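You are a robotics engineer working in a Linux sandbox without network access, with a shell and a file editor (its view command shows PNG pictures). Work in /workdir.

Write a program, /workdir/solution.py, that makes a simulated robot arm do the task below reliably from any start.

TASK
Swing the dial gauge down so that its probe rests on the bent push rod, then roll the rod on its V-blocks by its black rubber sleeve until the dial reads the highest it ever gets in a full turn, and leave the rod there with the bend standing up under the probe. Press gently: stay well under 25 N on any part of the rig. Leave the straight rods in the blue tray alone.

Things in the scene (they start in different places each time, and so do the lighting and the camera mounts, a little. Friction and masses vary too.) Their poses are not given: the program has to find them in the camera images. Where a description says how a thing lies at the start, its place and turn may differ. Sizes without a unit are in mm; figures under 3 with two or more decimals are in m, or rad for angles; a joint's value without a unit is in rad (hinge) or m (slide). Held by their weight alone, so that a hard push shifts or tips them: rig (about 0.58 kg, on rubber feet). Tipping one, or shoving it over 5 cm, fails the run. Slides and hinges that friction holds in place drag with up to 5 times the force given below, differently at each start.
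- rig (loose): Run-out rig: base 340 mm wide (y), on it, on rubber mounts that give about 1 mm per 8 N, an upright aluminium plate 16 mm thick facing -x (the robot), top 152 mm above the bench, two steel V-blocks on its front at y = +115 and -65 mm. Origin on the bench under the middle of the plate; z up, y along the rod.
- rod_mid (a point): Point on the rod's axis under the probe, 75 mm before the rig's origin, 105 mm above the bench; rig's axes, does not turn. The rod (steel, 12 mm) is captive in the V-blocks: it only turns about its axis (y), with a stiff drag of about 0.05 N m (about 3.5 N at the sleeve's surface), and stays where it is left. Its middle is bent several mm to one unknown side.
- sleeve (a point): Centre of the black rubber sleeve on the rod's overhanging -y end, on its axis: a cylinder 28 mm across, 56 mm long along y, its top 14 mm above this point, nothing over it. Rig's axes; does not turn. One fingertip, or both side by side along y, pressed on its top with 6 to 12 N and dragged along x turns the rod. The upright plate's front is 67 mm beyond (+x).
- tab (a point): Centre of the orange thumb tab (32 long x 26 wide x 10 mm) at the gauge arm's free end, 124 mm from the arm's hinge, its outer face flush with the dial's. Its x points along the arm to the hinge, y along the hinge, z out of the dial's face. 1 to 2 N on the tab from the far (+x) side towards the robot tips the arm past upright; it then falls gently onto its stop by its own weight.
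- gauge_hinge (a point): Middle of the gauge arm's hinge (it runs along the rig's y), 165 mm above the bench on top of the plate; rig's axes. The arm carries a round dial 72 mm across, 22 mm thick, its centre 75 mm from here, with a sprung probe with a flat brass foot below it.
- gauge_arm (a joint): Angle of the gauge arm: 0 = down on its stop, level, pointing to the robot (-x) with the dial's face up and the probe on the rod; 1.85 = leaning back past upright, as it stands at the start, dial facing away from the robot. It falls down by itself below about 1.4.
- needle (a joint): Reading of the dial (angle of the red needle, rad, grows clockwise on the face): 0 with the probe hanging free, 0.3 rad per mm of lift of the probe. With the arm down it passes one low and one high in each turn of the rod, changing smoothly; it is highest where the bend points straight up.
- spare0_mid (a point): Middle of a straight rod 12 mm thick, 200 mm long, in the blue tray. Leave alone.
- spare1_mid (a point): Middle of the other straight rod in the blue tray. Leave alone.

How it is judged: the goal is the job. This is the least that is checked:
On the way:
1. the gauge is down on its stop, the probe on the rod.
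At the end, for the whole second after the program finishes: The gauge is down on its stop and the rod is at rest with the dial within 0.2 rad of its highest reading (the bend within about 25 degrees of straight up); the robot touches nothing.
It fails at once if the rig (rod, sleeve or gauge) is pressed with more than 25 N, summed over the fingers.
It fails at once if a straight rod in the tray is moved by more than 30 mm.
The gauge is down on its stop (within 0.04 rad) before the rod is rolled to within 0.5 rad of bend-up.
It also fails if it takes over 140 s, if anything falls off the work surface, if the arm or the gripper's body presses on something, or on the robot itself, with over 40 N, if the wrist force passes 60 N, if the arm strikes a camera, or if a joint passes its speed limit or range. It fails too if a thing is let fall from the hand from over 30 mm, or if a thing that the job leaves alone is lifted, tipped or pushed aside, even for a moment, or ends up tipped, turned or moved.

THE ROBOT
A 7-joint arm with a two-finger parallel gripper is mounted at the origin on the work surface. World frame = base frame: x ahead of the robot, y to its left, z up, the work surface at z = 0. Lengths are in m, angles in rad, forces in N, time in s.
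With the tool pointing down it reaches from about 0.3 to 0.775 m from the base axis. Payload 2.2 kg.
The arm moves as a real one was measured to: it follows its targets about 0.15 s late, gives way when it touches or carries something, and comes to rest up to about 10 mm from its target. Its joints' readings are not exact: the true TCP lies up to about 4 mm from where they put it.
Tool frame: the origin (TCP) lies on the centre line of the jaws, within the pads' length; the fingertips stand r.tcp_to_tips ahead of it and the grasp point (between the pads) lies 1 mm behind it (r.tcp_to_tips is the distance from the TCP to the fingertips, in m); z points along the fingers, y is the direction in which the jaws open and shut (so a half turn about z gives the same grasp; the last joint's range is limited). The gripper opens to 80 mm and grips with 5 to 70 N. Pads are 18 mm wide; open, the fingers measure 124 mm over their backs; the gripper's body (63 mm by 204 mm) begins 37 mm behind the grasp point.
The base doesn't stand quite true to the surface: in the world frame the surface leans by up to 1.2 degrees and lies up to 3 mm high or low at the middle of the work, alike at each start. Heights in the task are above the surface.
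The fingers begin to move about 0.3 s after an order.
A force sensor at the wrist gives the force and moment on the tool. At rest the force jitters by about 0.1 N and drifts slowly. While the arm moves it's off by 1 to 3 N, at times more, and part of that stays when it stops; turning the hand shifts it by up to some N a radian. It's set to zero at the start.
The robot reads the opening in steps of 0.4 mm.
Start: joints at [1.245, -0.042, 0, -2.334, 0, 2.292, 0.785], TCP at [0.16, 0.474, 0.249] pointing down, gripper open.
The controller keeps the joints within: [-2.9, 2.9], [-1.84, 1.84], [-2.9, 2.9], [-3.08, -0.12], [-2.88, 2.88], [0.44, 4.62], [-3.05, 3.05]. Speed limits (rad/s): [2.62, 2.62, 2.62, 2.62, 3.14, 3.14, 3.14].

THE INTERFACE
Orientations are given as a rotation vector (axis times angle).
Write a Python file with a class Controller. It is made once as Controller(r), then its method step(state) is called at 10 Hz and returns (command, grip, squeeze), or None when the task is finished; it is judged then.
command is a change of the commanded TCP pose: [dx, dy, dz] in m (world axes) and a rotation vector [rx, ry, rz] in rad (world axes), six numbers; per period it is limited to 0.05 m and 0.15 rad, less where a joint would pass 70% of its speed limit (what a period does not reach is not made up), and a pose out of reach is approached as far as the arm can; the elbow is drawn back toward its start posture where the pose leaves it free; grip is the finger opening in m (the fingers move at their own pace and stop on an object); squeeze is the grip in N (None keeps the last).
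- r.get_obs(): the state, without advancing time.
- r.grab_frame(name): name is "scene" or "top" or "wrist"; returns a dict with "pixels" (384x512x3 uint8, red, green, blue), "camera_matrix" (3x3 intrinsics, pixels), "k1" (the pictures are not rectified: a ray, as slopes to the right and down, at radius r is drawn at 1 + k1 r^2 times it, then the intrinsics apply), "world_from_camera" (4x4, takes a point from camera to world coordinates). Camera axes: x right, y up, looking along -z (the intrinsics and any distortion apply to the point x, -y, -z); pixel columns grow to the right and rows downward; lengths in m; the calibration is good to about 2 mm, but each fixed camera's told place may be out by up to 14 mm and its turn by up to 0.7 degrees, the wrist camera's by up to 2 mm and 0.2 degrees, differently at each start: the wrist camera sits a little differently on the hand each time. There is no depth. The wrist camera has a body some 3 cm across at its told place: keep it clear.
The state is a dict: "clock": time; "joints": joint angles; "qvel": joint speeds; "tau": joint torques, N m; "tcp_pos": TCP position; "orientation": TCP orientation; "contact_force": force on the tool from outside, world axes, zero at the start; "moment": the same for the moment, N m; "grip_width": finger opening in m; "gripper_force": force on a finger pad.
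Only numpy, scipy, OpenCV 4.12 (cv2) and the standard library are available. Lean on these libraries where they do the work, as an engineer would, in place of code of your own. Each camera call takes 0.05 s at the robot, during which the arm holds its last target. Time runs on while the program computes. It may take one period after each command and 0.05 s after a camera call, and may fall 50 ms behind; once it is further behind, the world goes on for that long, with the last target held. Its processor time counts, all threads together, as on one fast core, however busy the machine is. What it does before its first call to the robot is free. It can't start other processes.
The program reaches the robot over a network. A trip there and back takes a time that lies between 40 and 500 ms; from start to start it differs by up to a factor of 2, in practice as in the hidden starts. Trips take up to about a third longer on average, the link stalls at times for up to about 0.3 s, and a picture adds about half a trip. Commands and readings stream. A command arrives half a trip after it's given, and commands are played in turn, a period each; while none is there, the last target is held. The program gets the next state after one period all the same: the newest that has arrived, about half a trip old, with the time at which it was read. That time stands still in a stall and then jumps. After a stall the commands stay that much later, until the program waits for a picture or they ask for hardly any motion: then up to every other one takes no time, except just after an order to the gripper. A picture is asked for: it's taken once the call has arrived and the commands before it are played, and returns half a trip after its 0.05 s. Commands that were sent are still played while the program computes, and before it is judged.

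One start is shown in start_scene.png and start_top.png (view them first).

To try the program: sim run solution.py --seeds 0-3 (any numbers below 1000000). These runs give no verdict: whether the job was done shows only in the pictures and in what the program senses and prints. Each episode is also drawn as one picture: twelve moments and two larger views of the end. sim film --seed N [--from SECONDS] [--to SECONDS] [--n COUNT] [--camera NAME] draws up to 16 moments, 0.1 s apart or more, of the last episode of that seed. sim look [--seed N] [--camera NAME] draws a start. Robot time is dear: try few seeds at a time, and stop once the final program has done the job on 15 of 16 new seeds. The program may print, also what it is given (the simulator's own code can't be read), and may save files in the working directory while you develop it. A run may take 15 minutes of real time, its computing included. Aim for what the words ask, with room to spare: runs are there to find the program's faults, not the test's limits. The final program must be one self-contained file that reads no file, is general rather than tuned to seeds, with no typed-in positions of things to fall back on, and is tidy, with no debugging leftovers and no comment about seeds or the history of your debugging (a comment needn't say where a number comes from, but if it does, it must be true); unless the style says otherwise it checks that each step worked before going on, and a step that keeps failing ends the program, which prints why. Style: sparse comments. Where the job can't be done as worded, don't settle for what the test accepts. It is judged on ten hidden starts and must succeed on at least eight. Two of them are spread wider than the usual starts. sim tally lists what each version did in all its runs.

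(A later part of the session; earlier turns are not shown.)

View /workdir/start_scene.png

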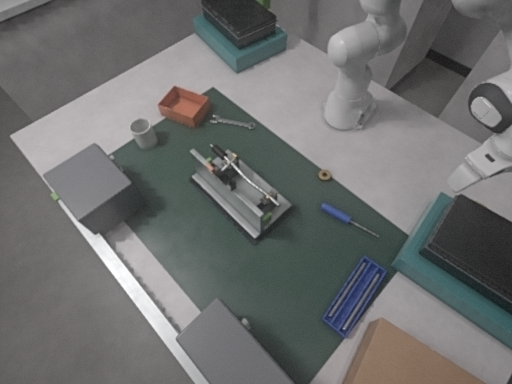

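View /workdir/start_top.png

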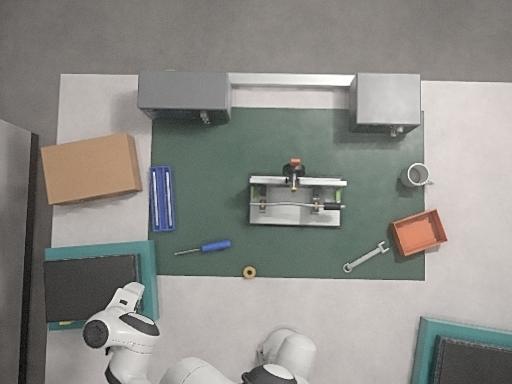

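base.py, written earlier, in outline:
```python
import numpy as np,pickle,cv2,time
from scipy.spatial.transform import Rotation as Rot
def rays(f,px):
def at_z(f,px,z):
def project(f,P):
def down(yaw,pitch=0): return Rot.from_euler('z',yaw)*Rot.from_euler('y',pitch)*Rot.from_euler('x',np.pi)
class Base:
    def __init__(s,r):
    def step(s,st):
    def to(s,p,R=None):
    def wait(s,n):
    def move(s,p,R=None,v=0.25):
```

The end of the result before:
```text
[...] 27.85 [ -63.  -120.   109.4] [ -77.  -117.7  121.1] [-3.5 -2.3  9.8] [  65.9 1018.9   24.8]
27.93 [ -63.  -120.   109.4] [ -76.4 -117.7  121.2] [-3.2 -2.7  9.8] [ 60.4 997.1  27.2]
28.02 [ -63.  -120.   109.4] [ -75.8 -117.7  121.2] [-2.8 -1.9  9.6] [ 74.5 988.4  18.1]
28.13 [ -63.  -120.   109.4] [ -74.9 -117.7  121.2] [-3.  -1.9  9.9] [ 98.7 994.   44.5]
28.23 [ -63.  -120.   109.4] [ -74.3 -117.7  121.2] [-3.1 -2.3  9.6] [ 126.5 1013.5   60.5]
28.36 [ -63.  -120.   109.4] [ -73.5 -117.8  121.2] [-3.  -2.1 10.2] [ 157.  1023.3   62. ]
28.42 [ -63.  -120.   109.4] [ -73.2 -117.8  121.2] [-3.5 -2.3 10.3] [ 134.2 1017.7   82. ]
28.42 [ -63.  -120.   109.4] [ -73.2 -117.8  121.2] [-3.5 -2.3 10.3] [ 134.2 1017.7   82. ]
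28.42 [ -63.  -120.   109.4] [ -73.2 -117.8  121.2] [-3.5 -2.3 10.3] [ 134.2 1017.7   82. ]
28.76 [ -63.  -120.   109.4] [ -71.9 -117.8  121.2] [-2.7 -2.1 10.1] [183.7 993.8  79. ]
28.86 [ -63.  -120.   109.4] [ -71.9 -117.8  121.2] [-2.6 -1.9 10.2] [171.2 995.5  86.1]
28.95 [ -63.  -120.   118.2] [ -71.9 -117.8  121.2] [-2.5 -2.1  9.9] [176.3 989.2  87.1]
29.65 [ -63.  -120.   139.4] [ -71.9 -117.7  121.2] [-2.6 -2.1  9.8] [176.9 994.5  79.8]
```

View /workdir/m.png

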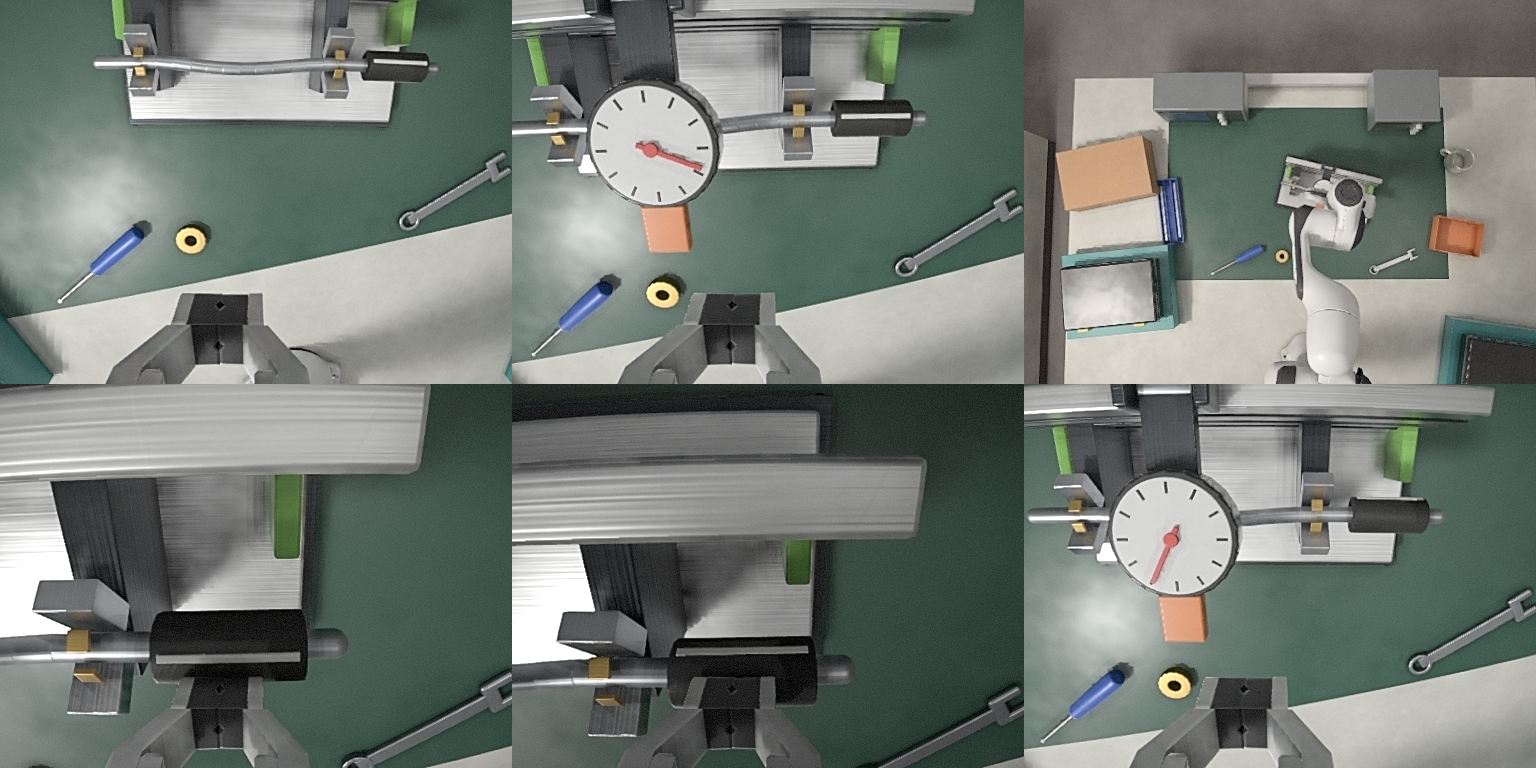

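```bash
cd /workdir; python3 - <<'E'
from base import *
fr,log=pickle.load(open('/workdir/d/e2.pkl','rb'));W=[f for f in fr if f['name']=='wrist']
o=np.array([0.6172,-0.0862,0]);Rz=Rot.from_euler('z',-.239)
def rect(f,z,s=3):
    x=np.arange(20,-160,-1/s)/1e3;y=np.arange(180,-180,-1/s)/1e3
    X,Y=np.meshgrid(x,y,indexing='ij');P=o+Rz.apply(np.c_[X.ravel(),Y.ravel(),np.full(X.size,z)])
    m=project(f,P).reshape(*X.shape,2).astype('f4');im=cv2.remap(f['pixels'][...,::-1].copy(),m,None,cv2.INTER_CUBIC)
    for yy in(115,20,-65,-120):cv2.line(im,((180-yy)*s,0),((180-yy)*s,999),(255,0,0))
    cv2.line(im,(0,95*s),(2000,95*s),(255,0,0));return im
cv2.imwrite('m.png',np.vstack([rect(W[0],.111),rect(W[4],.111),rect(W[4],.177)]))
R=lambda p:Rz.inv().apply(p-o)*1e3
print(R(at_z(W[0],[[132,122],[388,120]],.015)))
for i in(2,3):
  f=W[i];print(R(f['st']['tcp_pos']),R(f['world_from_camera'][:3,3]))
  for row in ([227,296] if i==2 else [254,322]):
    oo,d=rays(f,[[190,row]]);oo=R(oo);d=Rz.inv().apply(d[0]);d=d[[0,2]]/np.linalg.norm(d[[0,2]]);n=np.array([d[1],-d[0]]);print(n,n@oo[[0,2]], n@[-75,105]-n@oo[[0,2]])
E
sim film --seed 0 --from 7.5 --to 12 --n 12 --camera scene
```

View /workdir/m.png

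View /workdir/pics/film_3_0.png

```text
[[-146.6052  166.3136   15.    ]
 [-138.3526 -158.1673   15.    ]]
[ -84.8871 -117.6193  120.5878] [  -3.7939 -132.297   203.693 ]
[-0.8781  0.4785] 100.7987512396663 15.300396035673458
[-0.7581  0.6522] 135.7195785783235 -10.386062913854445
[ -71.8716 -117.7601  121.2039] [   8.0491 -132.1752  205.4557]
[-0.8422  0.5392] 104.00331751410567 15.776124064250382
[-0.717   0.6971] 137.44830175491407 -10.480335089034497
picture: /workdir/pics/part_0_0.png
```

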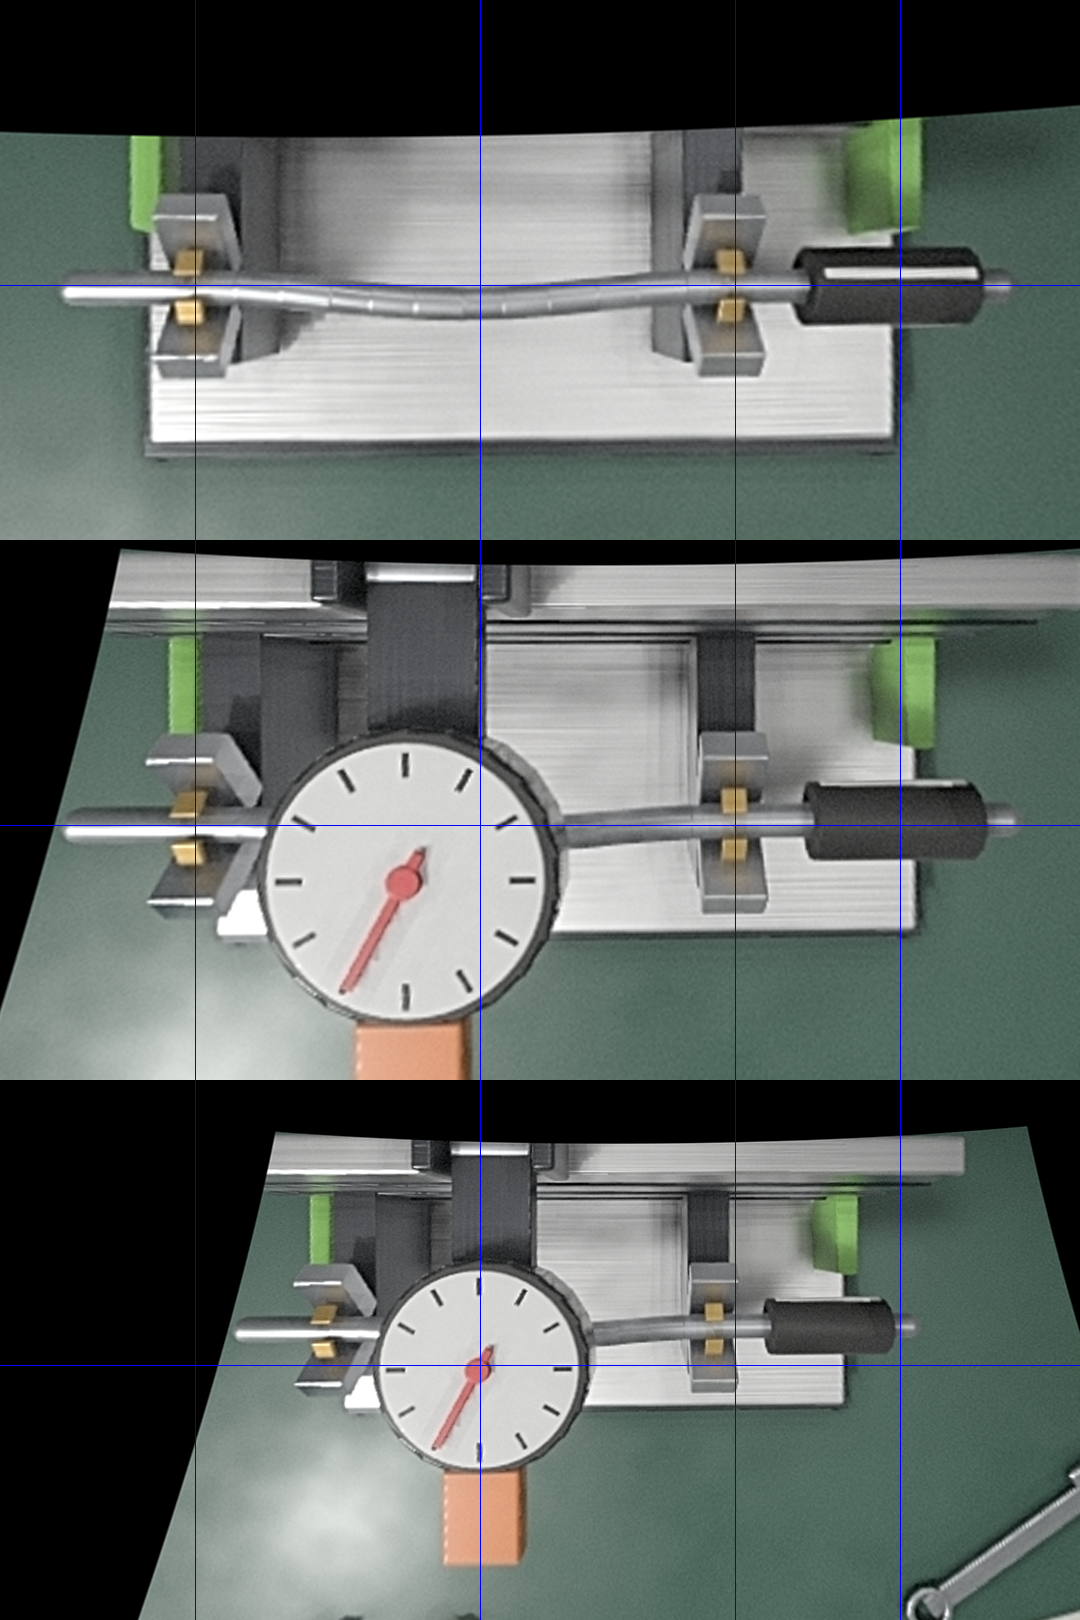

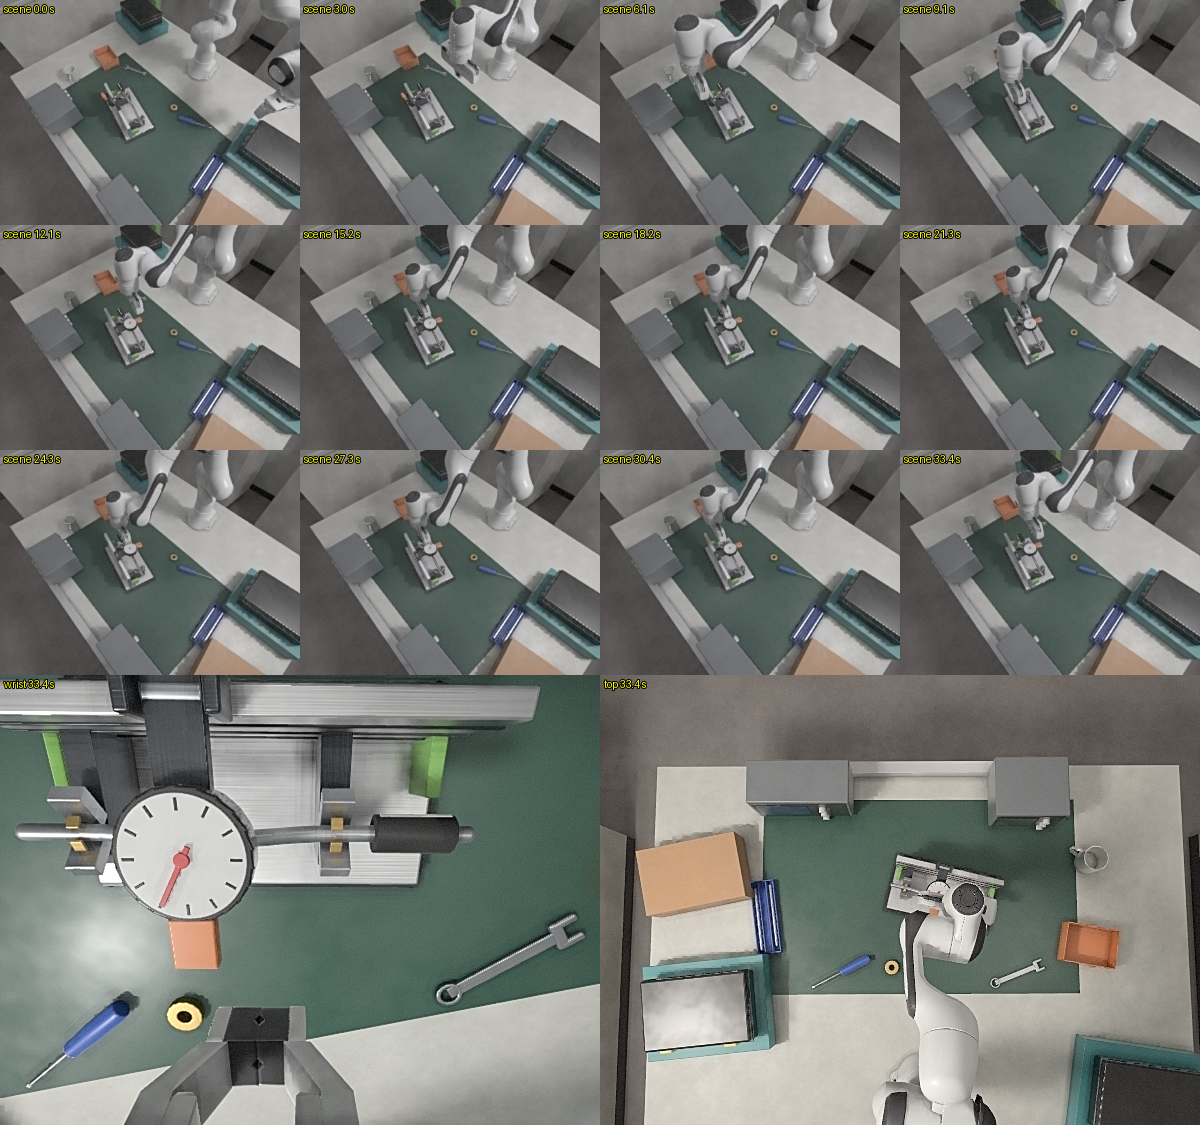

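```bash
cd /workdir; cat > solution.py <<'E'
"""Lower the dial gauge onto the bent rod, then roll the rod to the dial's highest reading."""
import cv2
import numpy as np
from scipy.ndimage import distance_transform_edt, gaussian_filter1d, map_coordinates
from scipy.optimize import least_squares
from scipy.spatial.transform import Rotation

# The rig's shape, in its own frame.
ROD_X = -0.075
BLOCKS_Y = (0.115, -0.065)
PAD_Z, PAD_SPREAD = 0.111, 0.0085  # the brass pads in the V-blocks
SLEEVE_RADIUS, SLEEVE_TOP = 0.014, 0.119
PRESS_Y = -0.130  # outboard of the sleeve's middle, so that the hand clears the dial
DIAL = np.array([ROD_X, 0.022, 0.177])
RAISED_TAB = np.array([0.042, 0.022, 0.284])
GUSSETS = np.array([[-0.033, 0.143, 0.075], [-0.033, -0.143, 0.075]])
DIAL_GAIN = 300.0  # rad per m

SURVEY_POSE = (-0.140, 0.035, 0.335)
READING_POSE = (-0.130, -0.010, 0.260)
PRESS_FORCE, MAX_PRESS_FORCE, MAX_FORCE = 9.0, 13.0, 18.0
ARM_STIFFNESS = 850.0  # N/m
MAX_ROLL = 0.9  # rad per stroke, as far as the flat of the fingertips reaches
OVERSHOOT = 0.55  # rad rolled past the top, to see the reading fall again
READING_TOLERANCE = 0.05
LAST_STROKE_TIME = 120.0
STAY = np.zeros(6)


class Failure(Exception):
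    pass


def wrap(angle):
    return (angle + np.pi) % (2 * np.pi) - np.pi


class Rig:
    def __init__(self, origin, yaw):
        self.origin, self.yaw = np.asarray(origin, float), yaw
        self.turn = Rotation.from_euler("z", yaw)

    @classmethod
    def through(cls, local, world, yaw):
        return cls(world - Rotation.from_euler("z", yaw).apply(local), yaw)

    def world(self, local):
        return self.origin + self.turn.apply(local)

    def local(self, world):
        return self.turn.inv().apply(world - self.origin)

    def hand(self, pitch=0.0):
        return self.turn * Rotation.from_euler("xy", [np.pi, pitch])


class View:
    def __init__(self, frame):
        self.pixels, self.matrix, self.k1 = frame["pixels"], frame["camera_matrix"], frame["k1"]
        pose = frame["world_from_camera"]
        self.axes, self.eye = pose[:3, :3] * [1, -1, -1], pose[:3, 3]

    def project(self, points):
        local = (points - self.eye) @ self.axes
        slopes = local[:, :2] / local[:, 2:]
        slopes *= 1 + self.k1 * (slopes ** 2).sum(axis=1, keepdims=True)
        return slopes @ self.matrix[:2, :2].T + self.matrix[:2, 2]

    def at_height(self, pixel, z):
        slopes = cv2.undistortPoints(np.array([[pixel]], float), self.matrix, np.array([self.k1, 0, 0, 0]))
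        ray = self.axes @ np.append(slopes.ravel(), 1)
        return self.eye + ray * (z - self.eye[2]) / ray[2]

    def sample(self, rig, x, y, z):
        """The colours seen at a grid of points of the rig."""
        points = np.stack(np.broadcast_arrays(x, y, z), axis=-1)
        where = self.project(rig.world(points.reshape(-1, 3))).reshape(*points.shape[:2], 2)
        return cv2.remap(self.pixels, where.astype(np.float32), None, cv2.INTER_LINEAR)

    def patch(self, rig, centre, half, step=0.0005):
        """A level square of the rig, rows along x and columns along y, and its grid offsets."""
        grid = np.arange(-half, half + step / 2, step)
        return self.sample(rig, centre[0] + grid[:, None], centre[1] + grid, centre[2]), grid


def colour_mask(pixels, hues, saturation, value=50):
    hsv = cv2.cvtColor(pixels, cv2.COLOR_RGB2HSV)
    return cv2.inRange(hsv, (hues[0], saturation, value), (hues[1], 255, 255)) // 255


def find_rig(view):
    """Rough pose: the orange blob, and the yaw, that put both gussets on green."""
    from_green = distance_transform_edt(1 - colour_mask(view.pixels, (36, 58), 75))
    pixel_size = (view.eye[2] - RAISED_TAB[2]) / view.matrix[0, 0]
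    _, _, stats, centres = cv2.connectedComponentsWithStats(colour_mask(view.pixels, (3, 15), 80))
    yaws = np.radians(np.arange(-70.0, 70.5))
    offsets = np.concatenate([Rotation.from_euler("z", a).apply(GUSSETS - RAISED_TAB) for a in yaws])
    best_miss, best = 0.02, None
    for area, centre in zip(stats[:, cv2.CC_STAT_AREA] * pixel_size ** 2, centres):
        if not 1e-4 < area < 1.5e-3:
            continue
        tab = view.at_height(centre, RAISED_TAB[2])
        miss = map_coordinates(from_green, view.project(tab + offsets).T[::-1], order=1, cval=1e3)
        miss = gaussian_filter1d(miss.reshape(-1, 2).mean(axis=1), 2) * pixel_size
        if miss.min() < best_miss:
            best_miss, best = miss.min(), Rig.through(RAISED_TAB, tab, yaws[miss.argmin()])
    return best


def refine_rig(view, rig, reach):
    """Exact pose, from the pair of brass pads in each V-block."""
    along, across = np.mgrid[-30:31, -14:15] * 0.0005
    template = ((abs(abs(along) - PAD_SPREAD) < 0.0035) & (abs(across) < 0.004)).astype(np.float32)
    blocks = []
    for y in BLOCKS_Y:
        patch, grid = view.patch(rig, (ROD_X, y, PAD_Z), reach + 0.015)
        brass = cv2.GaussianBlur(colour_mask(patch, (15, 28), 65).astype(np.float32), None, 1.5)
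        score = cv2.matchTemplate(brass, template - template.mean(), cv2.TM_CCORR)
        _, best, _, (col, row) = cv2.minMaxLoc(score / (template.size * template.var()))
        if best < 0.35:
            return None
        blocks.append(rig.world([ROD_X + grid[row + 30], y + grid[col + 14], PAD_Z]))
    span = blocks[0] - blocks[1]
    if abs(np.linalg.norm(span) - (BLOCKS_Y[0] - BLOCKS_Y[1])) > 0.012:
        return None
    return Rig.through([ROD_X, BLOCKS_Y[1], PAD_Z], blocks[1], np.arctan2(-span[0], span[1]))


def sideways_bend(view, rig):
    """How far the rod's middle bows towards +x: the bow whose outline best follows edges."""
    share = np.linspace(0.15, 0.85, 100)
    y = BLOCKS_Y[1] + share * (BLOCKS_Y[0] - BLOCKS_Y[1])
    across = np.arange(-18, 19)[:, None] * 0.0005
    bows = np.arange(-20, 21) * 0.0005
    scores = []
    for bow in bows:
        strip = view.sample(rig, ROD_X + bow * np.sin(np.pi * share) ** 2 + across, y, PAD_Z - 0.006)
        edges = np.sqrt(abs(np.gradient(strip.mean(axis=2), axis=0))).mean(axis=1)
        scores.append(edges[3:10].max() + edges[-10:-3].max())
    return bows[np.argmax(scores)]


def read_dial(view, rig):
    """The needle's clockwise angle, or None unless the dial lies face up over the rod."""
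    patch, grid = view.patch(rig, DIAL, 0.04)
    offsets = np.stack(np.meshgrid(grid, grid, indexing="ij"), axis=-1)
    radius = np.linalg.norm(offsets, axis=-1)
    colour = patch.astype(np.float32)
    redness = colour[..., 0] + colour[..., 2] - 2 * colour[..., 1] + colour[..., 0] - colour[..., 1]
    redness = cv2.GaussianBlur(redness - np.median(redness[radius < 0.025]), None, 1)
    strongest = redness[radius < 0.008].max()
    if strongest < 50:
        return None
    mask = (redness > 0.45 * strongest).astype(np.uint8)
    hub = np.unravel_index(np.argmax(distance_transform_edt(mask) * (radius < 0.01)), mask.shape)
    offsets = offsets - offsets[hub]
    mask[np.linalg.norm(offsets, axis=-1) > 0.028] = 0
    labels = cv2.connectedComponents(mask)[1]
    needle = offsets[labels == labels[hub]]
    direction = cv2.fitLine(needle.astype(np.float32) * 1000, cv2.DIST_L2, 0, 0.01, 0.01).ravel()[:2]
    direction *= np.sign(direction @ needle.mean(axis=0))
    if (needle @ direction).max() < 0.018 or abs(needle @ [-direction[1], direction[0]]).max() > 0.008:
        return None
    return float(np.arctan2(-direction[1], direction[0]))


def fit_runout(readings, rolls, bow):
    """Fit reading = mean + swing * cos(angle); angle is the bend's, from straight up towards +x.

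    Returns the angle at each reading and the highest reading of a full turn."""
    readings, rolls = np.array(readings), np.array(rolls)

    def residuals(x):
        mean, swing, angles = x[0], x[1], x[2:]
        slips = (np.diff(angles) - rolls) / (0.04 + 0.08 * abs(rolls))
        sideways = (swing / DIAL_GAIN * np.sin(angles[0]) - bow) / 0.0015
        return np.r_[(mean + swing * np.cos(angles) - readings) / 0.015,
                     np.arcsinh(slips), np.arcsinh(sideways), (swing - 2.0) / 0.5]

    fits = []
    for first in np.arange(-3.0, 3.2, 1.0):
        angles = first + np.r_[0, np.cumsum(rolls)]
        start = np.r_[np.mean(readings - 2.0 * np.cos(angles)), 2.0, angles]
        fits.append(least_squares(residuals, start, method="lm", max_nfev=150))
    x = min((fit for fit in fits if fit.x[1] > 0), key=lambda fit: fit.cost).x
    return wrap(x[2:]), x[0] + x[1]


class Controller:
    def __init__(self, r):
        self.robot = r
        self.state = self.target = self.attitude = self.rig = None
        self.speed = 0.0
        self.press_force = PRESS_FORCE
        self.press_z = None  # commanded height that gives the pressing force
        self.landing_error = 0.0
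        self.drag_lead = 0.005  # how far the command must run ahead of a dragging fingertip
        self.program = self.run()

    def step(self, state):
        if self.state is None:
            self.target = np.array(state["tcp_pos"])
            self.attitude = Rotation.from_rotvec(state["orientation"])
        elif state["clock"] > self.state["clock"]:
            moved = np.linalg.norm(state["tcp_pos"] - self.state["tcp_pos"])
            self.speed = moved / (state["clock"] - self.state["clock"])
        else:
            self.speed = np.inf
        self.state = state
        command = next(self.program, None)
        return None if command is None else (command, 0.0, 20.0)

    def run(self):
        try:
            bow = yield from self.locate()
            reading = yield from self.lower_gauge()
            yield from self.roll_to_top(reading, bow)
        except Failure as failure:
            print(f"Stopped: {failure}.")
            if self.rig is not None:
                yield from self.move(self.target + [0, 0, 0.05], speed=0.1)
                yield from self.settle()

    @property
    def tcp(self):
        return self.rig.local(self.state["tcp_pos"])

    @property
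    def force(self):
        return self.rig.turn.inv().apply(self.state["contact_force"])

    def command(self, target, attitude):
        change = np.r_[target - self.target, (attitude * self.attitude.inv()).as_rotvec()]
        self.target, self.attitude = target, attitude
        return change

    def move(self, goal, attitude=None, speed=0.3):
        start, turn_start = self.target, self.attitude
        turn = np.zeros(3) if attitude is None else (attitude * turn_start.inv()).as_rotvec()
        duration = 1.5 * max(np.linalg.norm(goal - start) / speed, np.linalg.norm(turn) / 1.0, 0.2)
        for phase in np.linspace(0, np.pi, int(np.ceil(10 * duration)) + 1)[1:]:
            share = (1 - np.cos(phase)) / 2
            yield self.command(start + share * (goal - start), Rotation.from_rotvec(share * turn) * turn_start)

    def shift(self, x=0.0, z=0.0, speed=0.04):
        yield from self.move(self.target + self.rig.turn.apply([x, 0, z]), speed=speed)

    def settle(self):
        """Wait out the link's delay and the arm's creep; returns the mean force at rest."""
        began, forces = self.state["clock"], []
        while True:
            yield STAY
            forces.append(self.force)
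            waited = self.state["clock"] - began
            if waited > 2.0 or (waited > 0.75 and self.speed < 0.003):
                return np.mean(forces[-2:], axis=0)

    def guarded(self, motion, unloaded, what):
        for command in motion:
            yield command
            if np.linalg.norm(self.force - unloaded) > MAX_FORCE:
                raise Failure(f"too much force while {what}")

    def look_from(self, place):
        yield from self.move(self.rig.world(place), self.rig.hand())
        for _ in range(4):
            yield STAY
        return View(self.robot.grab_frame("wrist"))

    def locate(self):
        for _ in range(4):
            self.rig = find_rig(View(self.robot.grab_frame("top")))
            if self.rig is not None:
                break
            yield STAY
        else:
            raise Failure("the rig was not found in the top camera's picture")
        yield from self.move(self.target + [0, 0, 0.11])
        for aside in (0.0, 0.025, -0.025):
            view = yield from self.look_from(np.add(SURVEY_POSE, [aside / 2, aside, 0]))
            rig = refine_rig(view, self.rig, reach=0.045)
            if rig is not None:
                self.rig = rig
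                return sideways_bend(view, rig)
        raise Failure("the V-blocks were not found in the wrist camera's picture")

    def take_reading(self):
        for aside in (0.0, 0.02, -0.01):
            view = yield from self.look_from(np.add(READING_POSE, [-aside, aside, 0]))
            self.rig = refine_rig(view, self.rig, reach=0.02) or self.rig
            reading = read_dial(view, self.rig)
            if reading is not None:
                return reading
        return None

    def lower_gauge(self):
        y, z = RAISED_TAB[1], RAISED_TAB[2] + self.robot.tcp_to_tips - 0.003
        for _ in range(2):
            # The fingers lean outwards to spare the arm's reach.
            yield from self.move(self.rig.world([-0.11, y, z + 0.065]))
            yield from self.move(self.rig.world([0.085, y, z + 0.06]), self.rig.hand(pitch=-0.17))
            yield from self.shift(z=-0.057, speed=0.12)
            unloaded = yield from self.settle()
            if np.linalg.norm(self.tcp - [0.085, y, z]) > 0.02:
                raise Failure("the hand cannot get behind the tab")
            yield from self.shift(z=z - self.tcp[2])
            yield from self.guarded(self.shift(x=-0.125, speed=0.06), unloaded, "pushing the tab")
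            yield from self.shift(z=0.04, speed=0.1)
            reading = yield from self.take_reading()
            if reading is not None:
                return reading
        raise Failure("the gauge did not come down onto the rod")

    def press(self, x):
        """Press the fingertips on the sleeve with the TCP at x; returns the force without contact."""
        touch_z = SLEEVE_TOP + self.robot.tcp_to_tips
        for last_try in (False, False, True):
            aim = x - self.landing_error
            hover_z = touch_z + 0.018 if self.press_z is None else self.press_z + 0.028
            yield from self.move(self.rig.world([aim, PRESS_Y, hover_z]), speed=0.2)
            unloaded = yield from self.settle()
            if self.press_z is None:
                while (self.force - unloaded)[2] < 3.0:
                    if self.tcp[2] < touch_z - 0.016 or self.rig.local(self.target)[2] < touch_z - 0.04:
                        raise Failure("the fingertips did not meet the sleeve")
                    yield self.command(self.target - [0, 0, 0.001 * np.isfinite(self.speed)], self.attitude)
            else:
                yield from self.guarded(self.shift(z=self.press_z - hover_z), unloaded, "pressing the sleeve")
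            for _ in range(5):
                lack = self.press_force - ((yield from self.settle()) - unloaded)[2]
                if abs(lack) < 1.5:
                    break
                yield from self.shift(z=-np.clip(lack, -6, 6) / ARM_STIFFNESS)
            else:
                raise Failure("the pressing force on the sleeve could not be set")
            self.press_z = self.rig.local(self.target)[2] - lack / ARM_STIFFNESS
            miss = self.tcp[0] - x
            self.landing_error += miss
            if abs(miss) < 0.0035 or last_try:
                return unloaded
            yield from self.shift(z=0.028, speed=0.1)

    def roll(self, angle):
        """One stroke over the top of the sleeve; returns the angle that the fingertips' travel implies."""
        sign, travel = np.sign(angle), abs(angle) * SLEEVE_RADIUS
        unloaded = yield from self.press(ROD_X - sign * travel / 2)
        start = self.tcp[0]
        advance = travel + self.drag_lead
        commanded = done = 0.0
        for _ in range(4):
            yield from self.guarded(self.shift(x=sign * advance, speed=0.02), unloaded, "rolling the rod")
            yield from self.guarded(self.settle(), unloaded, "rolling the rod")
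            commanded += advance
            done = sign * (self.tcp[0] - start)
            if done > 0.75 * travel:
                self.drag_lead = commanded - done
                break
            advance = travel - done + (0.002 if done < 0.001 else 0.0)
        # Take out the arm's wind-up first, or it flicks the rod onwards as the fingertips lift.
        yield from self.shift(x=-sign * (commanded - done), speed=0.08)
        yield from self.shift(z=0.03, speed=0.1)
        return sign * done / SLEEVE_RADIUS

    def roll_to_top(self, reading, bow):
        readings, rolls = [reading], []
        turn = -MAX_ROLL if bow > 0 else MAX_ROLL
        stuck = 0
        while self.state["clock"] < LAST_STROKE_TIME:
            rolls.append((yield from self.roll(turn)))
            reading = yield from self.take_reading()
            if reading is None:
                raise Failure("the dial can no longer be read")
            change = wrap(reading - readings[-1])
            readings.append(readings[-1] + change)
            stuck = stuck + 1 if abs(change) < 0.03 and abs(turn) > 0.5 else 0
            if stuck >= 3:
                raise Failure("the rod does not turn under the fingertips")
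            if stuck:
                self.press_force = min(self.press_force + 2.0, MAX_PRESS_FORCE)

            angles, highest = fit_runout(readings, rolls, bow)
            near = angles[abs(angles) < 1.5]
            passed_top = (near > 0.25).any() and (near < -0.25).any()
            short = max(highest, *readings) - readings[-1]
            late = self.state["clock"] > LAST_STROKE_TIME - 25
            if short < READING_TOLERANCE and (passed_top or late):
                print(f"Done: the dial reads {short:.2f} rad below its highest.")
                return
            goal = 0.0 if passed_top or late else -np.sign(angles[np.argmax(abs(angles) * (abs(angles) < 2))]) * OVERSHOOT
            turn = np.clip(goal - angles[-1], -MAX_ROLL, MAX_ROLL)
        raise Failure("time ran out before the dial stood at its highest")
E
cat > dev.py <<'E'

import pickle,time
np.set_printoptions(precision=3,suppress=True,linewidth=200)
_C=Controller;_fit=fit_runout
def fit_runout(rd,ro,bow):
    a,h=_fit(rd,ro,bow);print('  fit',a,'top %.3f'%h,'rd',np.array(rd),'bow',round(bow*1e3,1));return a,h
class _R:
    def __init__(s,r,fr):s.r=r;s.fr=fr;s.tcp_to_tips=r.tcp_to_tips
    def grab_frame(s,n):
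        f=s.r.grab_frame(n);s.fr.append(dict(f,name=n,rig=None if s.c.rig is None else (s.c.rig.origin,s.c.rig.yaw)));return f
class Controller(_C):
    def __init__(s,r):
        s.fr=[];s.log=[];R=_R(r,s.fr);R.c=s;super().__init__(R);s.nm='%d'%(time.time()*1000%1e9)
    def step(s,st):
        c=super().step(st);s.log.append(dict(st,p=s.target.copy()))
        if c is None:
            print('file',s.nm,s.rig and (s.rig.origin,round(s.rig.yaw,3)));pickle.dump((s.fr,s.log,s.rig and (s.rig.origin,s.rig.yaw)),open(f'/workdir/d/r{s.nm}.pkl','wb'))
        return c
    def press(s,x):
        t=s.state['clock'];u=yield from super().press(x);s.u=u;s.i0=len(s.log)
        print('t %.1f-%.1f want %.1f at'%(t,s.state['clock'],x*1e3),(s.tcp*1e3).round(1),'F',(s.force-u).round(1),end=' ');return u
    def roll(s,a):
        d=yield from super().roll(a)
        F=np.array([s.rig.turn.inv().apply(l['contact_force'])-s.u for l in s.log[s.i0:]])
        print('roll %.2f got %.2f lead %.1f Fx %.1f Fz %.1f t %.1f'%(a,d,s.drag_lead*1e3,abs(F[:,0]).max(),F[:,2].max(),s.state['clock']));return d
E
python3 - <<'E'
import pickle,time,cv2,numpy as np
from solution import *
f,_=pickle.load(open('d/p0.pkl','rb'))
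for p in [f'pics/look_{i}.png' for i in range(1,7)]+['start_top.png']:
    t=time.time();r=find_rig(View(dict(f['top'],pixels=cv2.imread(p)[...,::-1].copy())));print(r and (r.origin,r.yaw),time.time()-t)
fr,_=pickle.load(open('d/e2.pkl','rb'));W=[View(f) for f in fr if f['name']=='wrist']
r0=Rig([0.63,-0.1,0],-.2)
for i in(0,1,4):
    t=time.time();r=refine_rig(W[i],r0,.045);print(r.origin,r.yaw,sideways_bend(W[i],r),read_dial(W[i],r),time.time()-t)
t=time.time();print(fit_runout([1,2.5,3.5,3.4,3.6],[.9,.9,.9,-.4],-.006),time.time()-t)
E
```

```text
(array([ 6.22017915e-01, -8.78989109e-02,  5.55111512e-17]), np.float64(-0.2617993877991494)) 0.28752899169921875
(array([6.71892596e-01, 9.93259155e-02, 5.55111512e-17]), np.float64(0.22689280275926285)) 0.0467076301574707
(array([ 6.67091193e-01, -1.15837805e-03,  1.11022302e-16]), np.float64(0.05235987755982989)) 0.028680801391601562
(array([ 6.51689912e-01, -3.69664231e-02,  5.55111512e-17]), np.float64(0.2617993877991494)) 0.02477264404296875
(array([6.61909548e-01, 4.21274189e-02, 5.55111512e-17]), np.float64(-0.3839724354387525)) 0.02553844451904297
(array([ 5.63087857e-01, -4.00838229e-02,  5.55111512e-17]), np.float64(0.017453292519943295)) 0.024470090866088867
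None 0.02440667152404785
[ 6.17514676e-01 -8.42547324e-02  1.38777878e-17] -0.2335070077808637 -0.0055 None 0.21011900901794434
[ 6.17562683e-01 -8.55489704e-02  1.38777878e-17] -0.23037739293689555 -0.0055 1.9680414199829102 0.039719581604003906
[ 6.17434951e-01 -8.53066410e-02  1.38777878e-17] -0.2276172858815422 -0.006 -2.63391375541687 0.037576913833618164
(array([-2.08008951, -1.19504262, -0.35633806,  0.4962789 ,  0.10200116]), np.float64(3.610505416531753)) 0.026282548904418945
```

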